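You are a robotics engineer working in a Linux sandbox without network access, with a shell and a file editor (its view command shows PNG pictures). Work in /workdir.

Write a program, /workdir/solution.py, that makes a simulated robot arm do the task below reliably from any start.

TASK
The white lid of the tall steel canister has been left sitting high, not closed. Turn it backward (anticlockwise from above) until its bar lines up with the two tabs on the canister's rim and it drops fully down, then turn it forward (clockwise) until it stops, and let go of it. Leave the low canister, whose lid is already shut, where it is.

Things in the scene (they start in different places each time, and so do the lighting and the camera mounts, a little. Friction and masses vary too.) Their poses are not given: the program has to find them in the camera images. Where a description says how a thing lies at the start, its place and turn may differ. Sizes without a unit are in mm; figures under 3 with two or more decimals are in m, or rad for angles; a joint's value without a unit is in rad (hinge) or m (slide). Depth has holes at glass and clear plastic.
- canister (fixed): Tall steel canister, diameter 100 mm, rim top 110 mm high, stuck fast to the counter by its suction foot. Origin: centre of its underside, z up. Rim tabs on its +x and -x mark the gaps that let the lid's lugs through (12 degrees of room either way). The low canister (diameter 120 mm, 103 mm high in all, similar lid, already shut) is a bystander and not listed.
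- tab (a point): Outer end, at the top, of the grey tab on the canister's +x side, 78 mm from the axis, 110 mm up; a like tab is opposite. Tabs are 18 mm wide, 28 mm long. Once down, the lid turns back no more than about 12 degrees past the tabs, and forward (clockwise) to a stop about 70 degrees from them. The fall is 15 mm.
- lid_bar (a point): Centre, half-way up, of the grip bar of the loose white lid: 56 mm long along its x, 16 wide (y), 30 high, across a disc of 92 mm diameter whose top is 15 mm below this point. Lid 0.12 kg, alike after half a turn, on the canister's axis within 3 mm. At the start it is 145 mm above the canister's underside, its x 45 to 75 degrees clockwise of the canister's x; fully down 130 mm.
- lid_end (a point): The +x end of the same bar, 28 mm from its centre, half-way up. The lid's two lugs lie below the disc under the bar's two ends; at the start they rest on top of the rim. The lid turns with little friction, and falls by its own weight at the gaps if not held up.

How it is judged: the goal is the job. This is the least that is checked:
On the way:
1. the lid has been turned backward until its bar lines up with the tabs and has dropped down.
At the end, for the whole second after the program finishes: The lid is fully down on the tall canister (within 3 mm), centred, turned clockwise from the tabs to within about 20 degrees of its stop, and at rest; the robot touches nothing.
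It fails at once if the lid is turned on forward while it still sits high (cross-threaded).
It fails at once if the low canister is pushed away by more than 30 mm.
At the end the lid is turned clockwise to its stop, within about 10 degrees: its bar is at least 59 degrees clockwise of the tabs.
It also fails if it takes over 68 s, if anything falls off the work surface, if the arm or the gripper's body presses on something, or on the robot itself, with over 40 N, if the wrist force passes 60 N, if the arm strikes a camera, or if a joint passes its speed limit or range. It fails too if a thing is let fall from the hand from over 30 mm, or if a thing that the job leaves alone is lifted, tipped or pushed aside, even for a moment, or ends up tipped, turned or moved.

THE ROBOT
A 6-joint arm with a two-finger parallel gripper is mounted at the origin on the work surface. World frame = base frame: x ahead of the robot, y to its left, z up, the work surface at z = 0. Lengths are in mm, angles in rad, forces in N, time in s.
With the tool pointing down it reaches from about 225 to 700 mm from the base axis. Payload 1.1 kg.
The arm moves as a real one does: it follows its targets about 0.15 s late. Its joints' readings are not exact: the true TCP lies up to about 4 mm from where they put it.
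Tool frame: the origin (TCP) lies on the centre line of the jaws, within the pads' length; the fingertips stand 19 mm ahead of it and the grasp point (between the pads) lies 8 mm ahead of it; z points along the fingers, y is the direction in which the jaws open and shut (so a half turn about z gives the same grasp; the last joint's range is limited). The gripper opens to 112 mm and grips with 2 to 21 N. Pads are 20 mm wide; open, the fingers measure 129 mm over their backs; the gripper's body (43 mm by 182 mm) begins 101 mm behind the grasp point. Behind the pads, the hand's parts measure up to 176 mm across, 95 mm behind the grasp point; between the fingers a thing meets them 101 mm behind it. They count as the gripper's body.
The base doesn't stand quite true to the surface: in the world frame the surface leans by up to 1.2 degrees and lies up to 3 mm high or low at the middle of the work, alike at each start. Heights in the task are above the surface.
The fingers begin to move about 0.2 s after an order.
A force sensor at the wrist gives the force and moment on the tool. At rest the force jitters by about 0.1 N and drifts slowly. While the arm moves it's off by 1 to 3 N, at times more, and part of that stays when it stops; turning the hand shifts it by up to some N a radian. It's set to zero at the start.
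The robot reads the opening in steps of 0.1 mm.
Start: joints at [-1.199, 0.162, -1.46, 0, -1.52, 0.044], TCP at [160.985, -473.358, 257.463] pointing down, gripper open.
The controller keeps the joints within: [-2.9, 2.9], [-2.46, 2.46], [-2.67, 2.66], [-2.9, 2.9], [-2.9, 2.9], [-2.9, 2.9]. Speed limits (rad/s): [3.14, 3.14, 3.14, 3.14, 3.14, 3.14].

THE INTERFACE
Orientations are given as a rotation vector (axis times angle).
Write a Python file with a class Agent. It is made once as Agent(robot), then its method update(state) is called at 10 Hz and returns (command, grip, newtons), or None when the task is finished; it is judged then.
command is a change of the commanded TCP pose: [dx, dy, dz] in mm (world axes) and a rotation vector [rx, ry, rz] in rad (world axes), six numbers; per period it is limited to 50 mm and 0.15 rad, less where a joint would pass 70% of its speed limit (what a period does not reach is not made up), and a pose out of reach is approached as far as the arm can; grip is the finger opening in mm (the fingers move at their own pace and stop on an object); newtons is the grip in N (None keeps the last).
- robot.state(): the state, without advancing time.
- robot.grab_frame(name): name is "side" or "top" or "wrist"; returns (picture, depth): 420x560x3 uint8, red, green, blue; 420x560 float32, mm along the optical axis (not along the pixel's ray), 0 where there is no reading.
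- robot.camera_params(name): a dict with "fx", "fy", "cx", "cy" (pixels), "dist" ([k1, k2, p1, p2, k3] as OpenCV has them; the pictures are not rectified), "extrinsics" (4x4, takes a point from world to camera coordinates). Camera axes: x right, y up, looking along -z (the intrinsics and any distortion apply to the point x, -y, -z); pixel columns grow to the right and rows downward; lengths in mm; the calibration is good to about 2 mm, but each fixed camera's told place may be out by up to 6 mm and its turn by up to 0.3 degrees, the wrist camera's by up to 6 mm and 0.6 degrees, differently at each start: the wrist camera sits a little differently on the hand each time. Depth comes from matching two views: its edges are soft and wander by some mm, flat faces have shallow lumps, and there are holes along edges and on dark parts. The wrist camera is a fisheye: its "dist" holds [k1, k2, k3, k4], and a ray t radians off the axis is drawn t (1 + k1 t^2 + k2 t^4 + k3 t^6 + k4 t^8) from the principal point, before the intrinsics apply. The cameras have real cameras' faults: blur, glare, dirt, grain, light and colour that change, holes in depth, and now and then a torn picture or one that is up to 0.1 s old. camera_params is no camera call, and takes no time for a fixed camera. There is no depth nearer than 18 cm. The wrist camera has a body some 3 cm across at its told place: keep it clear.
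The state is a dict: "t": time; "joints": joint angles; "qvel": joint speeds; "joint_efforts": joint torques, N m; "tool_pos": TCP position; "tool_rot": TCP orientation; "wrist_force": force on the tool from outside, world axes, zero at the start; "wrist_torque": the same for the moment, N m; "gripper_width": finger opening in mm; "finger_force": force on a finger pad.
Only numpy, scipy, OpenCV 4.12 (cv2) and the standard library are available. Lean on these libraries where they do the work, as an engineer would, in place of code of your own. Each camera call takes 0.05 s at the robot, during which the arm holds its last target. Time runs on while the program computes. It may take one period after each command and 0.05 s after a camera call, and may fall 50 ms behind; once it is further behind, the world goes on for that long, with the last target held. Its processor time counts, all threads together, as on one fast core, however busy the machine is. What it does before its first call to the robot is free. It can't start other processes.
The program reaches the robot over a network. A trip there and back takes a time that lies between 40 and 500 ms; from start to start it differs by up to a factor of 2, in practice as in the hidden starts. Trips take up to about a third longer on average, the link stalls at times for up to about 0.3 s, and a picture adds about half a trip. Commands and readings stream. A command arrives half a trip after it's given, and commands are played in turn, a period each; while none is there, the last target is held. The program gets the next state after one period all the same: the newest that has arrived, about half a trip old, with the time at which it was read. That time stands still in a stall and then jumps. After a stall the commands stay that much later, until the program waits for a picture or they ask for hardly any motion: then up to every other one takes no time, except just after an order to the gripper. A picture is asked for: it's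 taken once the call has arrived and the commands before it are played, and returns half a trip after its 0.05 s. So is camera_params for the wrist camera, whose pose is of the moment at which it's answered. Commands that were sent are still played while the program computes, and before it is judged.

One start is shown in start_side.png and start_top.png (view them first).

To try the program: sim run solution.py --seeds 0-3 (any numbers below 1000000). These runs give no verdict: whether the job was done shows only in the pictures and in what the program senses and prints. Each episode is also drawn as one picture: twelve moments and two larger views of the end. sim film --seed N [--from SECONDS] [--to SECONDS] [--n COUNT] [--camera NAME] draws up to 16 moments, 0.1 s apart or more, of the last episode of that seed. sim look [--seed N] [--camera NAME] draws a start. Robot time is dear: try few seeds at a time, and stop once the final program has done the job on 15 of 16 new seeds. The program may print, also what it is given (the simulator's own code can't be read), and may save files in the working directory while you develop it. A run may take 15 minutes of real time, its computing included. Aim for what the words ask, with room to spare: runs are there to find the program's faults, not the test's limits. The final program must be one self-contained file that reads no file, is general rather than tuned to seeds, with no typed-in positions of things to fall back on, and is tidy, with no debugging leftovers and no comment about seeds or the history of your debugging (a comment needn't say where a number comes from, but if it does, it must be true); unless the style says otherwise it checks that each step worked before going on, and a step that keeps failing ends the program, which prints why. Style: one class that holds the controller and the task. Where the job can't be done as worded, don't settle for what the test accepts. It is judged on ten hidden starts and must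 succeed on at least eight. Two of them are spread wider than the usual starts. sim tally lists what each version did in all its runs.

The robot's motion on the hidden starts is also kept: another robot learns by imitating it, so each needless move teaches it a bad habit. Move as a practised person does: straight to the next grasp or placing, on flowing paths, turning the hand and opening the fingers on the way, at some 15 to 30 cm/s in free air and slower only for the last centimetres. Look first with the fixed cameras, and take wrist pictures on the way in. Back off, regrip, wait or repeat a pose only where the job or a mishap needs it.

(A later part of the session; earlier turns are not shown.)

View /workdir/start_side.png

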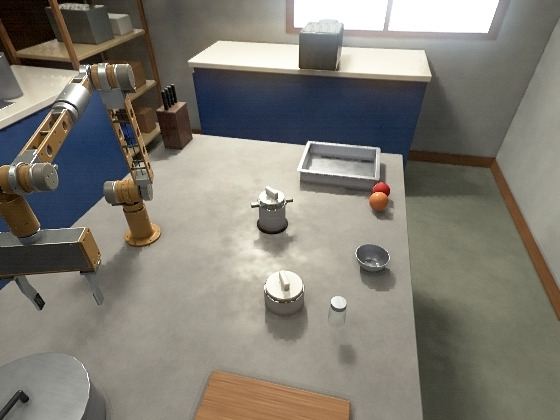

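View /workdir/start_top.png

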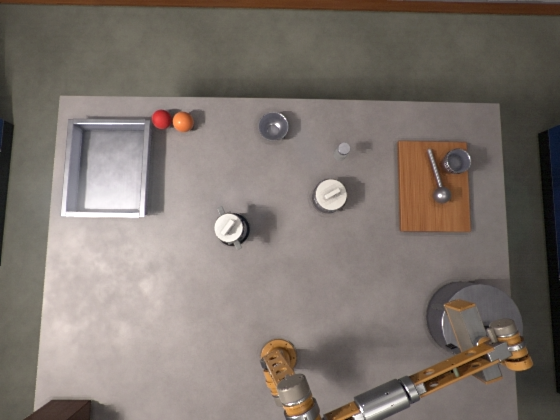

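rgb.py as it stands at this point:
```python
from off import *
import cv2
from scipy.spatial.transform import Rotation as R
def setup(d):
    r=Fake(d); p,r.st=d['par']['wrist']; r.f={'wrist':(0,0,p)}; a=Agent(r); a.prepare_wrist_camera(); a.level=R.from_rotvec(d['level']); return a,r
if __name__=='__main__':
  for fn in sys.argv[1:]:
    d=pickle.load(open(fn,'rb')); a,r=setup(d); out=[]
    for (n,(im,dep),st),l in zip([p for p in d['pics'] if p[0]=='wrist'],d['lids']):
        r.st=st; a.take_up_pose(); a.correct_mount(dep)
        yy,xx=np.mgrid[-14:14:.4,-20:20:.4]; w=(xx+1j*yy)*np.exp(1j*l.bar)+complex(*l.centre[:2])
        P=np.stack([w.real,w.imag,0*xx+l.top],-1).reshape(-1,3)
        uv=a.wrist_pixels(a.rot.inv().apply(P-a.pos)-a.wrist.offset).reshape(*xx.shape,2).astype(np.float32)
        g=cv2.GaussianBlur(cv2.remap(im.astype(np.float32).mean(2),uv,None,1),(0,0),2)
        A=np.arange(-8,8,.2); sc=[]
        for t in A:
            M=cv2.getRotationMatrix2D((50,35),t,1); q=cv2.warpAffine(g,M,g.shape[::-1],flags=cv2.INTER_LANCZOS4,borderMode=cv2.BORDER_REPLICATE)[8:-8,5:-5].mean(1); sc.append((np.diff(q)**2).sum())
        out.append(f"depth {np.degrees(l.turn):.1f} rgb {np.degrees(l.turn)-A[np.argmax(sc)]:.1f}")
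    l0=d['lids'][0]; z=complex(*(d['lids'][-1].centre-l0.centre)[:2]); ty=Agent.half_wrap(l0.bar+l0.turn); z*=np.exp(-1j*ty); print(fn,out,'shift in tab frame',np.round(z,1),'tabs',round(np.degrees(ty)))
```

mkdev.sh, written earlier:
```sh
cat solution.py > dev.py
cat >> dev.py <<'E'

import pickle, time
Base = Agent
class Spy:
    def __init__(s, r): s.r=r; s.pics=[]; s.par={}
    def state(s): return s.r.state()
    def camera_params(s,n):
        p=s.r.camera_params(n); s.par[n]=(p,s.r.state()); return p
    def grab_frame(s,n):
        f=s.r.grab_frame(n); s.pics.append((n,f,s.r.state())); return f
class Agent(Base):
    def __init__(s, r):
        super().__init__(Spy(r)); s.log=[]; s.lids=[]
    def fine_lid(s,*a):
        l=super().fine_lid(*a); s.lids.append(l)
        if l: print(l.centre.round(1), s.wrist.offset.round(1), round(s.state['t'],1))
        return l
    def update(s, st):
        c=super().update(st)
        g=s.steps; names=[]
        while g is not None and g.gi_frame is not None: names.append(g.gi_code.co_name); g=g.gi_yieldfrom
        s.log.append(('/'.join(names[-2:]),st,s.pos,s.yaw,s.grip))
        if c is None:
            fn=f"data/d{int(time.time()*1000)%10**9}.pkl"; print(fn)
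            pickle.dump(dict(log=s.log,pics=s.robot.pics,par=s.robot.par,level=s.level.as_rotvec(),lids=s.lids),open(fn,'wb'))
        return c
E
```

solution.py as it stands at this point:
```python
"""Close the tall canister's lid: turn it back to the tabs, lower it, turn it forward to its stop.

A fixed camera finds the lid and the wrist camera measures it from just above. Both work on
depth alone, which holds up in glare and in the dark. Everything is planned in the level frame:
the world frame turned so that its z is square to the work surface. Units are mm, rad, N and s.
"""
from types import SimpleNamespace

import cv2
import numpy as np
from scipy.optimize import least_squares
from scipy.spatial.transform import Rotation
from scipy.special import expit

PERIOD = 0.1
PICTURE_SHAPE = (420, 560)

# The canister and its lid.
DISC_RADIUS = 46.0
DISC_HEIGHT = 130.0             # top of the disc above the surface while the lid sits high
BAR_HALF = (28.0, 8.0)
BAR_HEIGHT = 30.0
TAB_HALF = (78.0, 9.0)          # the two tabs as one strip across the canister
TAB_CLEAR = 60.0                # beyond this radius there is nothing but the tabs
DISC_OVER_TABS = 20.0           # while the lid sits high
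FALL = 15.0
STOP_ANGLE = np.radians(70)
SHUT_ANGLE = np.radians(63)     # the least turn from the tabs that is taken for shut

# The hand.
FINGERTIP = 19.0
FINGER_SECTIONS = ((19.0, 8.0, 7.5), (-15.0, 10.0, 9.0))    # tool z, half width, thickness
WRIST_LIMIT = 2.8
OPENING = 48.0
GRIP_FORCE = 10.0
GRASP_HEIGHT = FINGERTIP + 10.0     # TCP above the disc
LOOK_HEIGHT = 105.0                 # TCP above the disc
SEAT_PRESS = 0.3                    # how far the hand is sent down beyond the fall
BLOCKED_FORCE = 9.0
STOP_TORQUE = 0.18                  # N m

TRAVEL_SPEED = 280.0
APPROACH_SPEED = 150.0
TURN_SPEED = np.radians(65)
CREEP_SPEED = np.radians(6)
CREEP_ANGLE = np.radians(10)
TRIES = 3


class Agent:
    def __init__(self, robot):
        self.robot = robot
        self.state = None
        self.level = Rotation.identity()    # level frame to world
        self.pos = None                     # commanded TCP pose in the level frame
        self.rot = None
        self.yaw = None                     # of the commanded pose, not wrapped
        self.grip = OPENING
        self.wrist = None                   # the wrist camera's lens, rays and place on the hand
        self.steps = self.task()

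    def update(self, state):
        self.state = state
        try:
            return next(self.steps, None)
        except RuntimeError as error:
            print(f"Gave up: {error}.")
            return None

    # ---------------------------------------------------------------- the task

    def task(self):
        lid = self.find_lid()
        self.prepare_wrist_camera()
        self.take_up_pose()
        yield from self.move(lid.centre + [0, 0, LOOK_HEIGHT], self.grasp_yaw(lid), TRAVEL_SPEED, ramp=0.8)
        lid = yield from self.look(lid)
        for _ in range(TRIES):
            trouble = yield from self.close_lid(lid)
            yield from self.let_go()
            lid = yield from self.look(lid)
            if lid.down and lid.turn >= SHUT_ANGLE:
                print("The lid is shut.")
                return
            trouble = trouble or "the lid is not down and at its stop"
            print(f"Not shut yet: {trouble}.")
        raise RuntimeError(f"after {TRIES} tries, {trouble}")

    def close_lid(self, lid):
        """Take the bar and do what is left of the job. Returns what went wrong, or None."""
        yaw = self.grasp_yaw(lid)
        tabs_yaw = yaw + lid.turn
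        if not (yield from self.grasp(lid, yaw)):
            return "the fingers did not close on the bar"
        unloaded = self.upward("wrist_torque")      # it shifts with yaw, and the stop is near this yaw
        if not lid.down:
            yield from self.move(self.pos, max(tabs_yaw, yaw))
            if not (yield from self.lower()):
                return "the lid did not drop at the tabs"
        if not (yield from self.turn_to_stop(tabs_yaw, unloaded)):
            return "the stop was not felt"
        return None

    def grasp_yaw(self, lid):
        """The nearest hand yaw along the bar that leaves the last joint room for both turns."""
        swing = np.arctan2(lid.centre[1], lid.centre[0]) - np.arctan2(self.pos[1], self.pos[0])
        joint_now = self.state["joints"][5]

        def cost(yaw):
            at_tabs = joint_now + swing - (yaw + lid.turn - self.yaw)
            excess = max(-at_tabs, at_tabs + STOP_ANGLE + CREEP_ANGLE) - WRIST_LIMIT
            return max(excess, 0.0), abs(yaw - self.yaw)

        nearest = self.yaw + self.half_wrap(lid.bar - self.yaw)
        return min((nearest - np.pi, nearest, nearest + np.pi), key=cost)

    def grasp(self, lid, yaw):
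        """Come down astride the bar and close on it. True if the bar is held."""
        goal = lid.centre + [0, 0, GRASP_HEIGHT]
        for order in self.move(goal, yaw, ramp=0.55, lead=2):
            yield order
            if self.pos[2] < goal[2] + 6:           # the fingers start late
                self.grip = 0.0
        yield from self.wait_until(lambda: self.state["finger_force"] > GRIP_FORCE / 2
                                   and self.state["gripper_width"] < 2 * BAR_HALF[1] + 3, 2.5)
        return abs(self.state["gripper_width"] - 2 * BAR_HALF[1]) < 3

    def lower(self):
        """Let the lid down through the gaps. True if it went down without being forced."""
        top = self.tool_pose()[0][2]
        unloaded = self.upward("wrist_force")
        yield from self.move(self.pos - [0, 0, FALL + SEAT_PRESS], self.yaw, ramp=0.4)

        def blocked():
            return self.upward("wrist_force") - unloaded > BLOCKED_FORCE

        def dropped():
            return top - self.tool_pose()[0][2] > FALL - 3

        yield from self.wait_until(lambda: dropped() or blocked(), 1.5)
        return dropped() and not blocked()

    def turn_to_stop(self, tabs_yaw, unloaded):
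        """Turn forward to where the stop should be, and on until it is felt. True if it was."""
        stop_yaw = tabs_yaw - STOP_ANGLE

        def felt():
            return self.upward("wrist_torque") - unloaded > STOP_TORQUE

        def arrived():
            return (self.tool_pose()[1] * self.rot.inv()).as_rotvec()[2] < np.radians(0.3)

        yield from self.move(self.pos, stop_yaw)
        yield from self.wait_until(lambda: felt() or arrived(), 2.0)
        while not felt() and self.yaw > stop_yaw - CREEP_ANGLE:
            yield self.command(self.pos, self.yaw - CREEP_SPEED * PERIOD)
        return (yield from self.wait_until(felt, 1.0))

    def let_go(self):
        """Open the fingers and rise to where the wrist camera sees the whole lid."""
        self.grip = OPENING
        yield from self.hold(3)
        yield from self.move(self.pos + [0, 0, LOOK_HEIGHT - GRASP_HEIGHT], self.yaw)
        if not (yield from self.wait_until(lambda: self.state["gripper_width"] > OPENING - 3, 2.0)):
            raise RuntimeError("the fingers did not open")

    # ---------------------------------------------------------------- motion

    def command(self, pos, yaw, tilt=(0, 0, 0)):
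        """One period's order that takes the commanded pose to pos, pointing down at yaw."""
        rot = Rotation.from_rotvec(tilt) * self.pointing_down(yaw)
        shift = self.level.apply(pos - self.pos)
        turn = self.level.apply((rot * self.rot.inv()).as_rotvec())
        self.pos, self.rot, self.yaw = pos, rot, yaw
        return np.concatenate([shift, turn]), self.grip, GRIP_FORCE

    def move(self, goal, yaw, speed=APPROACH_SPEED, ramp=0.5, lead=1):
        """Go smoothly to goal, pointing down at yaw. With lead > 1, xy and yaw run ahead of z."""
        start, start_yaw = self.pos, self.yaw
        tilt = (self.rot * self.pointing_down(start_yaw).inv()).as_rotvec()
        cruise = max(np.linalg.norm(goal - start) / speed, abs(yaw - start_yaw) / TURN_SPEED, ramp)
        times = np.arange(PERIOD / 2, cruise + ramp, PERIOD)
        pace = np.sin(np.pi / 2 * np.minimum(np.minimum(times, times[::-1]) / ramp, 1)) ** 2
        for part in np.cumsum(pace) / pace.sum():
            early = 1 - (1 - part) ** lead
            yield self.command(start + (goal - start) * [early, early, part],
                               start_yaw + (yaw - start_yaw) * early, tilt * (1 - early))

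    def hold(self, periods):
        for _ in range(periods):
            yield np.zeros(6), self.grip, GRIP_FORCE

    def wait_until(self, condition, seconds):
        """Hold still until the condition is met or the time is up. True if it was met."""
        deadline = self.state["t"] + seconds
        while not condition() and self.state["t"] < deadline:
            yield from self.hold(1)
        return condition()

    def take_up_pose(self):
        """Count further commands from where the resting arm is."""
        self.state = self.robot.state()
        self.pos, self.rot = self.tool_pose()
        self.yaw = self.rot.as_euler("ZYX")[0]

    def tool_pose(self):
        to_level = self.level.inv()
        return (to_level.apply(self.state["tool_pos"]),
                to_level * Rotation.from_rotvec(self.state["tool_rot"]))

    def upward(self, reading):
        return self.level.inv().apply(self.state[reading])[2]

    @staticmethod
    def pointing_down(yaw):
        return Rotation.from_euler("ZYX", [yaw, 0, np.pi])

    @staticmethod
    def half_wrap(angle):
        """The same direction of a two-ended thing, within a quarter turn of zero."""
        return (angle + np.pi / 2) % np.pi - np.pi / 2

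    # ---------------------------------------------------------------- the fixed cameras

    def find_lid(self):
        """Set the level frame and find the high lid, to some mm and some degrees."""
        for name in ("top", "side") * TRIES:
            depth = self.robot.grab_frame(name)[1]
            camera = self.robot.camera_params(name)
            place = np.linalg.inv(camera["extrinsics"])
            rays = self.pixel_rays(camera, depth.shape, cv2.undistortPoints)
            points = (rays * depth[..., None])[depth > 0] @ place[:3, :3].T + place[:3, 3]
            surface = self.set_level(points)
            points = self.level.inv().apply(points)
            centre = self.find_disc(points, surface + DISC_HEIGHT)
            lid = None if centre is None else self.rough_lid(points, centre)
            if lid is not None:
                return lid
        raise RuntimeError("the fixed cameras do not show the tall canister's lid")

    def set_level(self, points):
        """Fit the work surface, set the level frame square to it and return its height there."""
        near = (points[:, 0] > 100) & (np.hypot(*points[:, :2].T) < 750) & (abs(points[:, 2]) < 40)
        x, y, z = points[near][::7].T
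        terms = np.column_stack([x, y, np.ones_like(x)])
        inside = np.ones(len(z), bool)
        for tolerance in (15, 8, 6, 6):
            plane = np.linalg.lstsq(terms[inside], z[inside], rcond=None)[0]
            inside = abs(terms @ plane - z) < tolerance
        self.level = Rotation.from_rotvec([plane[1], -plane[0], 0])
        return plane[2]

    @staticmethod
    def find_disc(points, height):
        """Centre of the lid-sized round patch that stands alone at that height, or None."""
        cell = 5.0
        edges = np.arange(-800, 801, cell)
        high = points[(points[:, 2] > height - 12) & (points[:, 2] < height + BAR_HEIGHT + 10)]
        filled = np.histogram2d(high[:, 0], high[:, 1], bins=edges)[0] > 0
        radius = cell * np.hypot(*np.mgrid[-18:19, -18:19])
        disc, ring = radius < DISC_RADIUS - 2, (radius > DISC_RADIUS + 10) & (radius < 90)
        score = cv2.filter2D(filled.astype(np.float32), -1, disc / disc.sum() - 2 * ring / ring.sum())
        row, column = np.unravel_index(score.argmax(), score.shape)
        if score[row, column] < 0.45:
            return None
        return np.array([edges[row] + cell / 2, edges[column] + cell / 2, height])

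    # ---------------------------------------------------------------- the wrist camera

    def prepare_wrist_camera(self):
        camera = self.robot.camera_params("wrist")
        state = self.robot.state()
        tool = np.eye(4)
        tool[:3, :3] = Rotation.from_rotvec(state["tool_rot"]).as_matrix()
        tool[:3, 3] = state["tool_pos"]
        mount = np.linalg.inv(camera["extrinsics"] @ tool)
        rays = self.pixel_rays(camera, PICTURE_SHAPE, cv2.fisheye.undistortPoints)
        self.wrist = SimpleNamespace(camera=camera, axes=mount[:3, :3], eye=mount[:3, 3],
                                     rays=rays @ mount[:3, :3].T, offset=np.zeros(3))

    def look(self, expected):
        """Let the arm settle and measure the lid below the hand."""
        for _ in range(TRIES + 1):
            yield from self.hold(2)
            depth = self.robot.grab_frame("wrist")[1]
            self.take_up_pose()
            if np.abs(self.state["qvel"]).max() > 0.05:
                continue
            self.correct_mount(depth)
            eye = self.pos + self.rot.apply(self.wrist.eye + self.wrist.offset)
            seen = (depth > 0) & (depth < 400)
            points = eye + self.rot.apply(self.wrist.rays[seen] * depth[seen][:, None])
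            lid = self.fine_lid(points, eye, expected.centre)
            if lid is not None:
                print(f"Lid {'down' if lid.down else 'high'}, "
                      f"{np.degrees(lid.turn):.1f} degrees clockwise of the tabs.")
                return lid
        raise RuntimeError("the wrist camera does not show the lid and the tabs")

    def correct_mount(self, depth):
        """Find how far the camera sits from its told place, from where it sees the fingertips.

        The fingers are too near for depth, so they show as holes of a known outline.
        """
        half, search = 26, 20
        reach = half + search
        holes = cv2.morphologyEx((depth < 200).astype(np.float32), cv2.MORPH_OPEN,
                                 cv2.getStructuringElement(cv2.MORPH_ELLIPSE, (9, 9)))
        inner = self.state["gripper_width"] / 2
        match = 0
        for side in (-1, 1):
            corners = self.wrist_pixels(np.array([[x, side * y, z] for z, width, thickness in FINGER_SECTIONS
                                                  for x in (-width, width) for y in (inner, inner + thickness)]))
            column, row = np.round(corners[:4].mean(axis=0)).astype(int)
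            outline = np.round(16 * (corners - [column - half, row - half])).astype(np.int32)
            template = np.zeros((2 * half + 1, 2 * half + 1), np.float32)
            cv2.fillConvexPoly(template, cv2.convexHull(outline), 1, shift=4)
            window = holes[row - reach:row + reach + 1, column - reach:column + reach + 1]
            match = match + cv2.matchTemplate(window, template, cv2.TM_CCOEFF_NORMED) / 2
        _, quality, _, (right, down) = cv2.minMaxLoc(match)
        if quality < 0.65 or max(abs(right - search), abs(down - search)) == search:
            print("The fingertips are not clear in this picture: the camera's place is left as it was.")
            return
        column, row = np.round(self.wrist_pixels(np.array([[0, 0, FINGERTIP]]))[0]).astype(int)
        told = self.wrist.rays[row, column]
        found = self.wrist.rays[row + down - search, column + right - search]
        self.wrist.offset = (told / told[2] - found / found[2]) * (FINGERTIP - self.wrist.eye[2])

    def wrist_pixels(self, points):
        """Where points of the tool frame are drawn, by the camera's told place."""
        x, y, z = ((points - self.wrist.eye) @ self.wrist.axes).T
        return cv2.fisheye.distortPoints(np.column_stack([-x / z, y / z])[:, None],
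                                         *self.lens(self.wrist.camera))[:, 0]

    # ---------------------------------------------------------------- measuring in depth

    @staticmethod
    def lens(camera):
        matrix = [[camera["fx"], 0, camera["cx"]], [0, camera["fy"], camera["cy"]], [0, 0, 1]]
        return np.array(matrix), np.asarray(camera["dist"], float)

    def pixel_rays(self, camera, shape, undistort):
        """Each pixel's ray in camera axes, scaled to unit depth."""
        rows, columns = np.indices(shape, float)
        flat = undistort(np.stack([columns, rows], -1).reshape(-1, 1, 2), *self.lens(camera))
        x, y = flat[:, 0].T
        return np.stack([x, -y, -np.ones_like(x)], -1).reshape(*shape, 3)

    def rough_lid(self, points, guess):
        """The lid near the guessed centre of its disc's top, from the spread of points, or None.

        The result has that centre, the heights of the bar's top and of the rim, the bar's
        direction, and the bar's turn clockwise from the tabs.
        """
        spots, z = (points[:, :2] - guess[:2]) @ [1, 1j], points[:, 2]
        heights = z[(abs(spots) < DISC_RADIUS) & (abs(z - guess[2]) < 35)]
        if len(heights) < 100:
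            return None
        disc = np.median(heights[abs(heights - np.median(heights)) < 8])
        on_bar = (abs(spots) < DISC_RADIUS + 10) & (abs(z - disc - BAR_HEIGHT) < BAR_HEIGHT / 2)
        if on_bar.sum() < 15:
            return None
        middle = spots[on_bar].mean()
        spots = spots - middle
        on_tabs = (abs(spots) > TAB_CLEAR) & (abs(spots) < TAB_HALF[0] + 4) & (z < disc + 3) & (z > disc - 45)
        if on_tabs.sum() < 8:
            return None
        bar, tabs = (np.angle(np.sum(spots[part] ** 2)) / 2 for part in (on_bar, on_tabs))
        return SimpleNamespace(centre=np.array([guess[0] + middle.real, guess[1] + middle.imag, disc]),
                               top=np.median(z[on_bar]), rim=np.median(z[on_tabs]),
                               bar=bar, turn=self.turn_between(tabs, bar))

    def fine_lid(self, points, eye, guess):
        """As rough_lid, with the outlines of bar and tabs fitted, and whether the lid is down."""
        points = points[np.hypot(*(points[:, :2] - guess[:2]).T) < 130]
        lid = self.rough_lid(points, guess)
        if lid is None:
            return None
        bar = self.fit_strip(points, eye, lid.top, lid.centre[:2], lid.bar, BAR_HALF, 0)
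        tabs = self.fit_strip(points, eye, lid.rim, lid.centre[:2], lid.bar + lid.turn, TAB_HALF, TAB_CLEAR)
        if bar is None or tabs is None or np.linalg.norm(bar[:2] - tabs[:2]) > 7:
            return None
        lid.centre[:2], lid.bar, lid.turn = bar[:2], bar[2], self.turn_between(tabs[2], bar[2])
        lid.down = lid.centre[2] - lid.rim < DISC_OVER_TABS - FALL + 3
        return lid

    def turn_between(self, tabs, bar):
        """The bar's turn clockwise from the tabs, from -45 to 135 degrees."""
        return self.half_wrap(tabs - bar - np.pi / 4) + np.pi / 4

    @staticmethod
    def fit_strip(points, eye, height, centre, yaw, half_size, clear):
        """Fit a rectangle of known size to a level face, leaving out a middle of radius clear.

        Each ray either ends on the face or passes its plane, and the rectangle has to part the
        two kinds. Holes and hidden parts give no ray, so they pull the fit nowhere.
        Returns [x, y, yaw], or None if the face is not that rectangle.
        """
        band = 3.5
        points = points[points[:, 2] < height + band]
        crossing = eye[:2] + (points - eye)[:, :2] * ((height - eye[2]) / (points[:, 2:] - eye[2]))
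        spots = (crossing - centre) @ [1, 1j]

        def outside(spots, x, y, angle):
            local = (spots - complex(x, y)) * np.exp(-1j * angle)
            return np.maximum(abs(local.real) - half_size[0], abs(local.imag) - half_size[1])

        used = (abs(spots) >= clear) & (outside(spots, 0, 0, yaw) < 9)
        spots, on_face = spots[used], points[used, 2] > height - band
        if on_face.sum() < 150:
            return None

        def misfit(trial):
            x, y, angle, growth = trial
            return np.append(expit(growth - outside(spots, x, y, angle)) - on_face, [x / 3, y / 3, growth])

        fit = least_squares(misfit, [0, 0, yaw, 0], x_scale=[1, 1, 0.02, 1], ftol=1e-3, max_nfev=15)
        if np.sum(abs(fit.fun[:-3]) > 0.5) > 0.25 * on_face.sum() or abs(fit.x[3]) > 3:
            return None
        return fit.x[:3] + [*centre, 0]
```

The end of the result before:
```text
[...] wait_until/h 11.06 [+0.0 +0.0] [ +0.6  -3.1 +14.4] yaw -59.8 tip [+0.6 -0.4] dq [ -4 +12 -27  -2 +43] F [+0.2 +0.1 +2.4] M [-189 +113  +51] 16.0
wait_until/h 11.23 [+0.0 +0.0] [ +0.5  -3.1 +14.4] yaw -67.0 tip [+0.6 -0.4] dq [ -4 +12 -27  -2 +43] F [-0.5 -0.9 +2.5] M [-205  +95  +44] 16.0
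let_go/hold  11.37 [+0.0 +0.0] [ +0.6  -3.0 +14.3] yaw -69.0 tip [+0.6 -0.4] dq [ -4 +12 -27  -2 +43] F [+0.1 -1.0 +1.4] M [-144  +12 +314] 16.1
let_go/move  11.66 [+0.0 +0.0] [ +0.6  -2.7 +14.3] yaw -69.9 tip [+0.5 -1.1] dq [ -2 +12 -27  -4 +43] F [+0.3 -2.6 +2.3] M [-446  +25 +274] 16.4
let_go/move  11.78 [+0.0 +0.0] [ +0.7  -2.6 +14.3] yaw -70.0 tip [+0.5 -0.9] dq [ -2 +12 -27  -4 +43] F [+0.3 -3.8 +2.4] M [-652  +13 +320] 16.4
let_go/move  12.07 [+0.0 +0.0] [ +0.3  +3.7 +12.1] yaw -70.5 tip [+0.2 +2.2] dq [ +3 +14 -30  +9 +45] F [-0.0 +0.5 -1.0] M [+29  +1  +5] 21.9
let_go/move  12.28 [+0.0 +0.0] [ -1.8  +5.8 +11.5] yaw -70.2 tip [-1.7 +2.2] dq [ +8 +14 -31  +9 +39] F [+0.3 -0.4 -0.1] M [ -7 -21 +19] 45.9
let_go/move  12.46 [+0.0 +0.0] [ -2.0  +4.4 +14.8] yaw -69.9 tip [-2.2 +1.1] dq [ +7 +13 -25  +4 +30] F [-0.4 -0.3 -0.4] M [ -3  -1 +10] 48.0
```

```bash
cd /workdir; python3 - <<'E'
s=open('solution.py').read()
a=s.index("    def task(self)"); b=s.index("    def grasp_yaw")
s=s[:a]+'''    def task(self):
        lid = self.find_lid()
        self.prepare_wrist_camera()
        self.take_up_pose()
        yield from self.move(lid.centre + [0, 0, LOOK_HEIGHT], self.grasp_yaw(lid), TRAVEL_SPEED, ramp=0.8)
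        lid = yield from self.look(lid)
        for attempt in range(TRIES):
            trouble = yield from self.close_lid(lid, END_ANGLE + attempt * np.radians(3))
            yield from self.let_go()
            lid = yield from self.look(lid)
            stop_felt = self.peak_torque - self.free_torque > STOP_TORQUE
            if lid.down and lid.turn >= SHUT_ANGLE and stop_felt:
                print("The lid is shut.")
                return
            trouble = trouble or ("the lid is not down at its stop" if stop_felt else "the stop was not felt")
            print(f"Not shut yet: {trouble}.")
        raise RuntimeError(f"after {TRIES} tries, {trouble}")

    def close_lid(self, lid, end_angle):
        """Take the bar and do what is left of the job. Returns what went wrong, or None.

        The lid is carried just clear of rim and seat, and is not kept waiting at the stop:
        either would load the arm sideways, and it would shove the lid as the fingers open.
        """
        yaw = self.grasp_yaw(lid)
        tabs_yaw = yaw + lid.turn
        if not (yield from self.grasp(lid, yaw)):
            return "the fingers did not close on the bar"
        self.free_torque = self.peak_torque = self.upward("wrist_torque")
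        goal = np.append(lid.axis, self.tool_pose()[0][2] + CARRY)
        if not lid.down:
            yield from self.move(goal, max(tabs_yaw, yaw))
            goal = goal - [0, 0, FALL]
            if not (yield from self.lower(goal)):
                return "the lid did not drop at the tabs"
        yield from self.move(goal, tabs_yaw - end_angle)
        return None

'''+s[b:]
a=s.index("    def lower(self)"); b=s.index("    def let_go")
s=s[:a]+'''    def lower(self, goal):
        """Let the lid down through the gaps. True if it went down without being forced."""
        unloaded = self.upward("wrist_force")
        yield from self.move(goal, self.yaw, ramp=0.4)

        def blocked():
            return self.upward("wrist_force") - unloaded > BLOCKED_FORCE

        def dropped():
            return self.tool_pose()[0][2] < goal[2] + 2.5

        yield from self.wait_until(lambda: dropped() or blocked(), 1.5)
        return dropped() and not blocked()

'''+s[b:]
s=s.replace("""        self.state = state
        try:""","""        self.state = state
        self.peak_torque = max(self.peak_torque, self.upward("wrist_torque"))
        try:""")
s=s.replace("""        self.grip = OPENING
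        self.wrist""","""        self.grip = OPENING
        self.free_torque = 0.0              # about the vertical, as the bar is taken
        self.peak_torque = 0.0              # and the most since then
        self.wrist""")
s=s.replace("CREEP_SPEED = np.radians(6)\nCREEP_ANGLE = np.radians(10)\n","").replace("STOP_ANGLE + CREEP_ANGLE","END_ANGLE")
s=s.replace("STOP_ANGLE = np.radians(70)\n","END_ANGLE = np.radians(71)      # the hand's forward turn from the tabs: a little past the stop\n")
s=s.replace("SEAT_PRESS = 0.3                    # how far the hand is sent down beyond the fall","CARRY = 0.9                         # the lid is held this far off what it rests on")
s=s.replace("        lid.down = ","        lid.axis = tabs[:2]\n        lid.down = ")
s=s.replace("STOP_TORQUE = 0.18","STOP_TORQUE = 0.16")
s=s.replace('"""As rough_lid, with the outlines of bar and tabs fitted, and whether the lid is down."""','"""As rough_lid, from fitted outlines. Adds the canister\'s axis and whether the lid is down."""')
open('solution.py','w').write(s)
E
python3 - <<'E'
from rgb import *
for fn in sorted(glob.glob('data/d2*.pkl')):
    d=pickle.load(open(fn,'rb')); a,r=setup(d); o=[]
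    for (n,f,st),l in zip([p for p in d['pics'] if p[0]=='wrist'],d['lids']):
        r.st=st; r.f['wrist']=f; g=a.look(l)
        try:
            while 1: next(g)
        except StopIteration as e: o.append((e.value.axis-d['lids'][0].centre[:2], a.rot.inv().apply(np.append(e.value.centre[:2]-e.value.axis,0))[:2]))
    print('>',o[:2])
E
sed -i 's/if l: print(l.centre.round(1), /if l: print(l.centre.round(1), (l.centre[:2]-l.axis).round(1), round(s.peak_torque-s.free_torque,2), /' mkdev.sh; sh mkdev.sh; sim run dev.py --seeds 5,7,8
```

```text
Lid high, 62.8 degrees clockwise of the tabs.
Lid down, 67.3 degrees clockwise of the tabs.
> [(array([-1.1,  0.7]), array([ 1.3, -0.3])), (array([0.8, 1.6]), array([2.7, 0.8]))]
Lid high, 62.6 degrees clockwise of the tabs.
Lid down, 67.6 degrees clockwise of the tabs.
> [(array([-0.2,  0.4]), array([ 0.4, -0.3])), (array([0.2, 0.1]), array([0.3, 0.7]))]
Lid high, 61.9 degrees clockwise of the tabs.
Lid down, 63.2 degrees clockwise of the tabs.
> [(array([-0.2,  0.9]), array([0.9, 0. ])), (array([0.8, 1.1]), array([ 2.5, -2.1]))]
Lid high, 65.3 degrees clockwise of the tabs.
Lid down, 65.3 degrees clockwise of the tabs.
> [(array([-0. ,  0.4]), array([0.2, 0.3])), (array([0.5, 0.8]), array([1.1, 1.2]))]
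Lid high, 67.7 degrees clockwise of the tabs.
Lid down, 67.3 degrees clockwise of the tabs.
> [(array([-0.9,  0.7]), array([ 0.7, -0.8])), (array([-0.2,  0.9]), array([1., 0.]))]
Lid high, 75.1 degrees clockwise of the tabs.
Lid down, 67.6 degrees clockwise of the tabs.
> [(array([0.4, 0.4]), array([0.4, 0.4])), (array([0.3, 0.8]), array([0.4, 0.7]))]
Lid high, 61.9 degrees clockwise of the tabs.
Lid down, 62.8 degrees clockwise of the tabs.
Lid down, 60.8 degrees clockwise of the tabs.
Lid down, 60.7 degrees clockwise of the tabs.
> [(array([-0.2,  0.9]), array([0.9, 0. ])), (array([0.6, 1. ]), array([-0.1,  2.2]))]
Lid high, 68.5 degrees clockwise of the tabs.
Lid down, 62.1 degrees clockwise of the tabs.
Lid down, 60.5 degrees clockwise of the tabs.
Lid down, 60.5 degrees clockwise of the tabs.
> [(array([-0.5,  0.5]), array([0.7, 0.1])), (array([-0.9,  0.1]), array([-1. ,  2.3]))]
seed 5: ran (14.89 s, 0.06 s of it while the program computed)
  peaks (forces smoothed over 0.04 s; joint_speed as a share of its limit): {'wrist_N': 1.17, 'joint_speed': 0.37}
  printed:
    [ 554.5 -233.9  133.2] [-0.2 -0.8] 0.01 [-6.8 -2.1  0. ] 4.5
    Lid high, 62.3 degrees clockwise of the tabs.
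    [ 555.  -233.6  118.7] [0.  0.1] 0.35 [-6.3 -2.1  0. ] 13.4
    Lid down, 66.0 degrees clockwise of the tabs.
    The lid is shut.
    data/d214343478.pkl
seed 7: ran (14.52 s, 0.06 s of it while the program computed)
  peaks (forces smoothed over 0.04 s; joint_speed as a share of its limit): {'wrist_N': 1.26, 'joint_speed': 0.38}
  printed:
    [493.1 -31.3 136.1] [ 0.9 -0.7] 0.02 [0.5 1.5 0. ] 4.7
    Lid high, 67.7 degrees clockwise of the tabs.
    [492.6 -30.3 121.7] [-0.   0.6] 0.31 [0.5 1.5 0. ] 13.0
    Lid down, 67.6 degrees clockwise of the tabs.
    The lid is shut.
    data/d214343020.pkl
seed 8: ran (16.15 s, 0.06 s of it while the program computed)
  peaks (forces smoothed over 0.04 s; joint_speed as a share of its limit): {'wrist_N': 2.61, 'joint_speed': 0.36}
  printed:
    [479.8 224.4 138.7] [ 0.4 -0.5] 0.01 [1.6 2.  0. ] 5.9
    Lid high, 69.3 degrees clockwise of the tabs.
    [478.4 224.2 124.2] [-0.4 -0.3] 0.33 [1.6 2.  0. ] 14.6
    Lid down, 66.0 degrees clockwise of the tabs.
    The lid is shut.
    data/d214344857.pkl
seed 5 drawn, picture: /workdir/pics/film_20_5.png
seed 7 drawn, picture: /workdir/pics/film_20_7.png
seed 8 drawn, picture: /workdir/pics/film_20_8.png
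3 run
```

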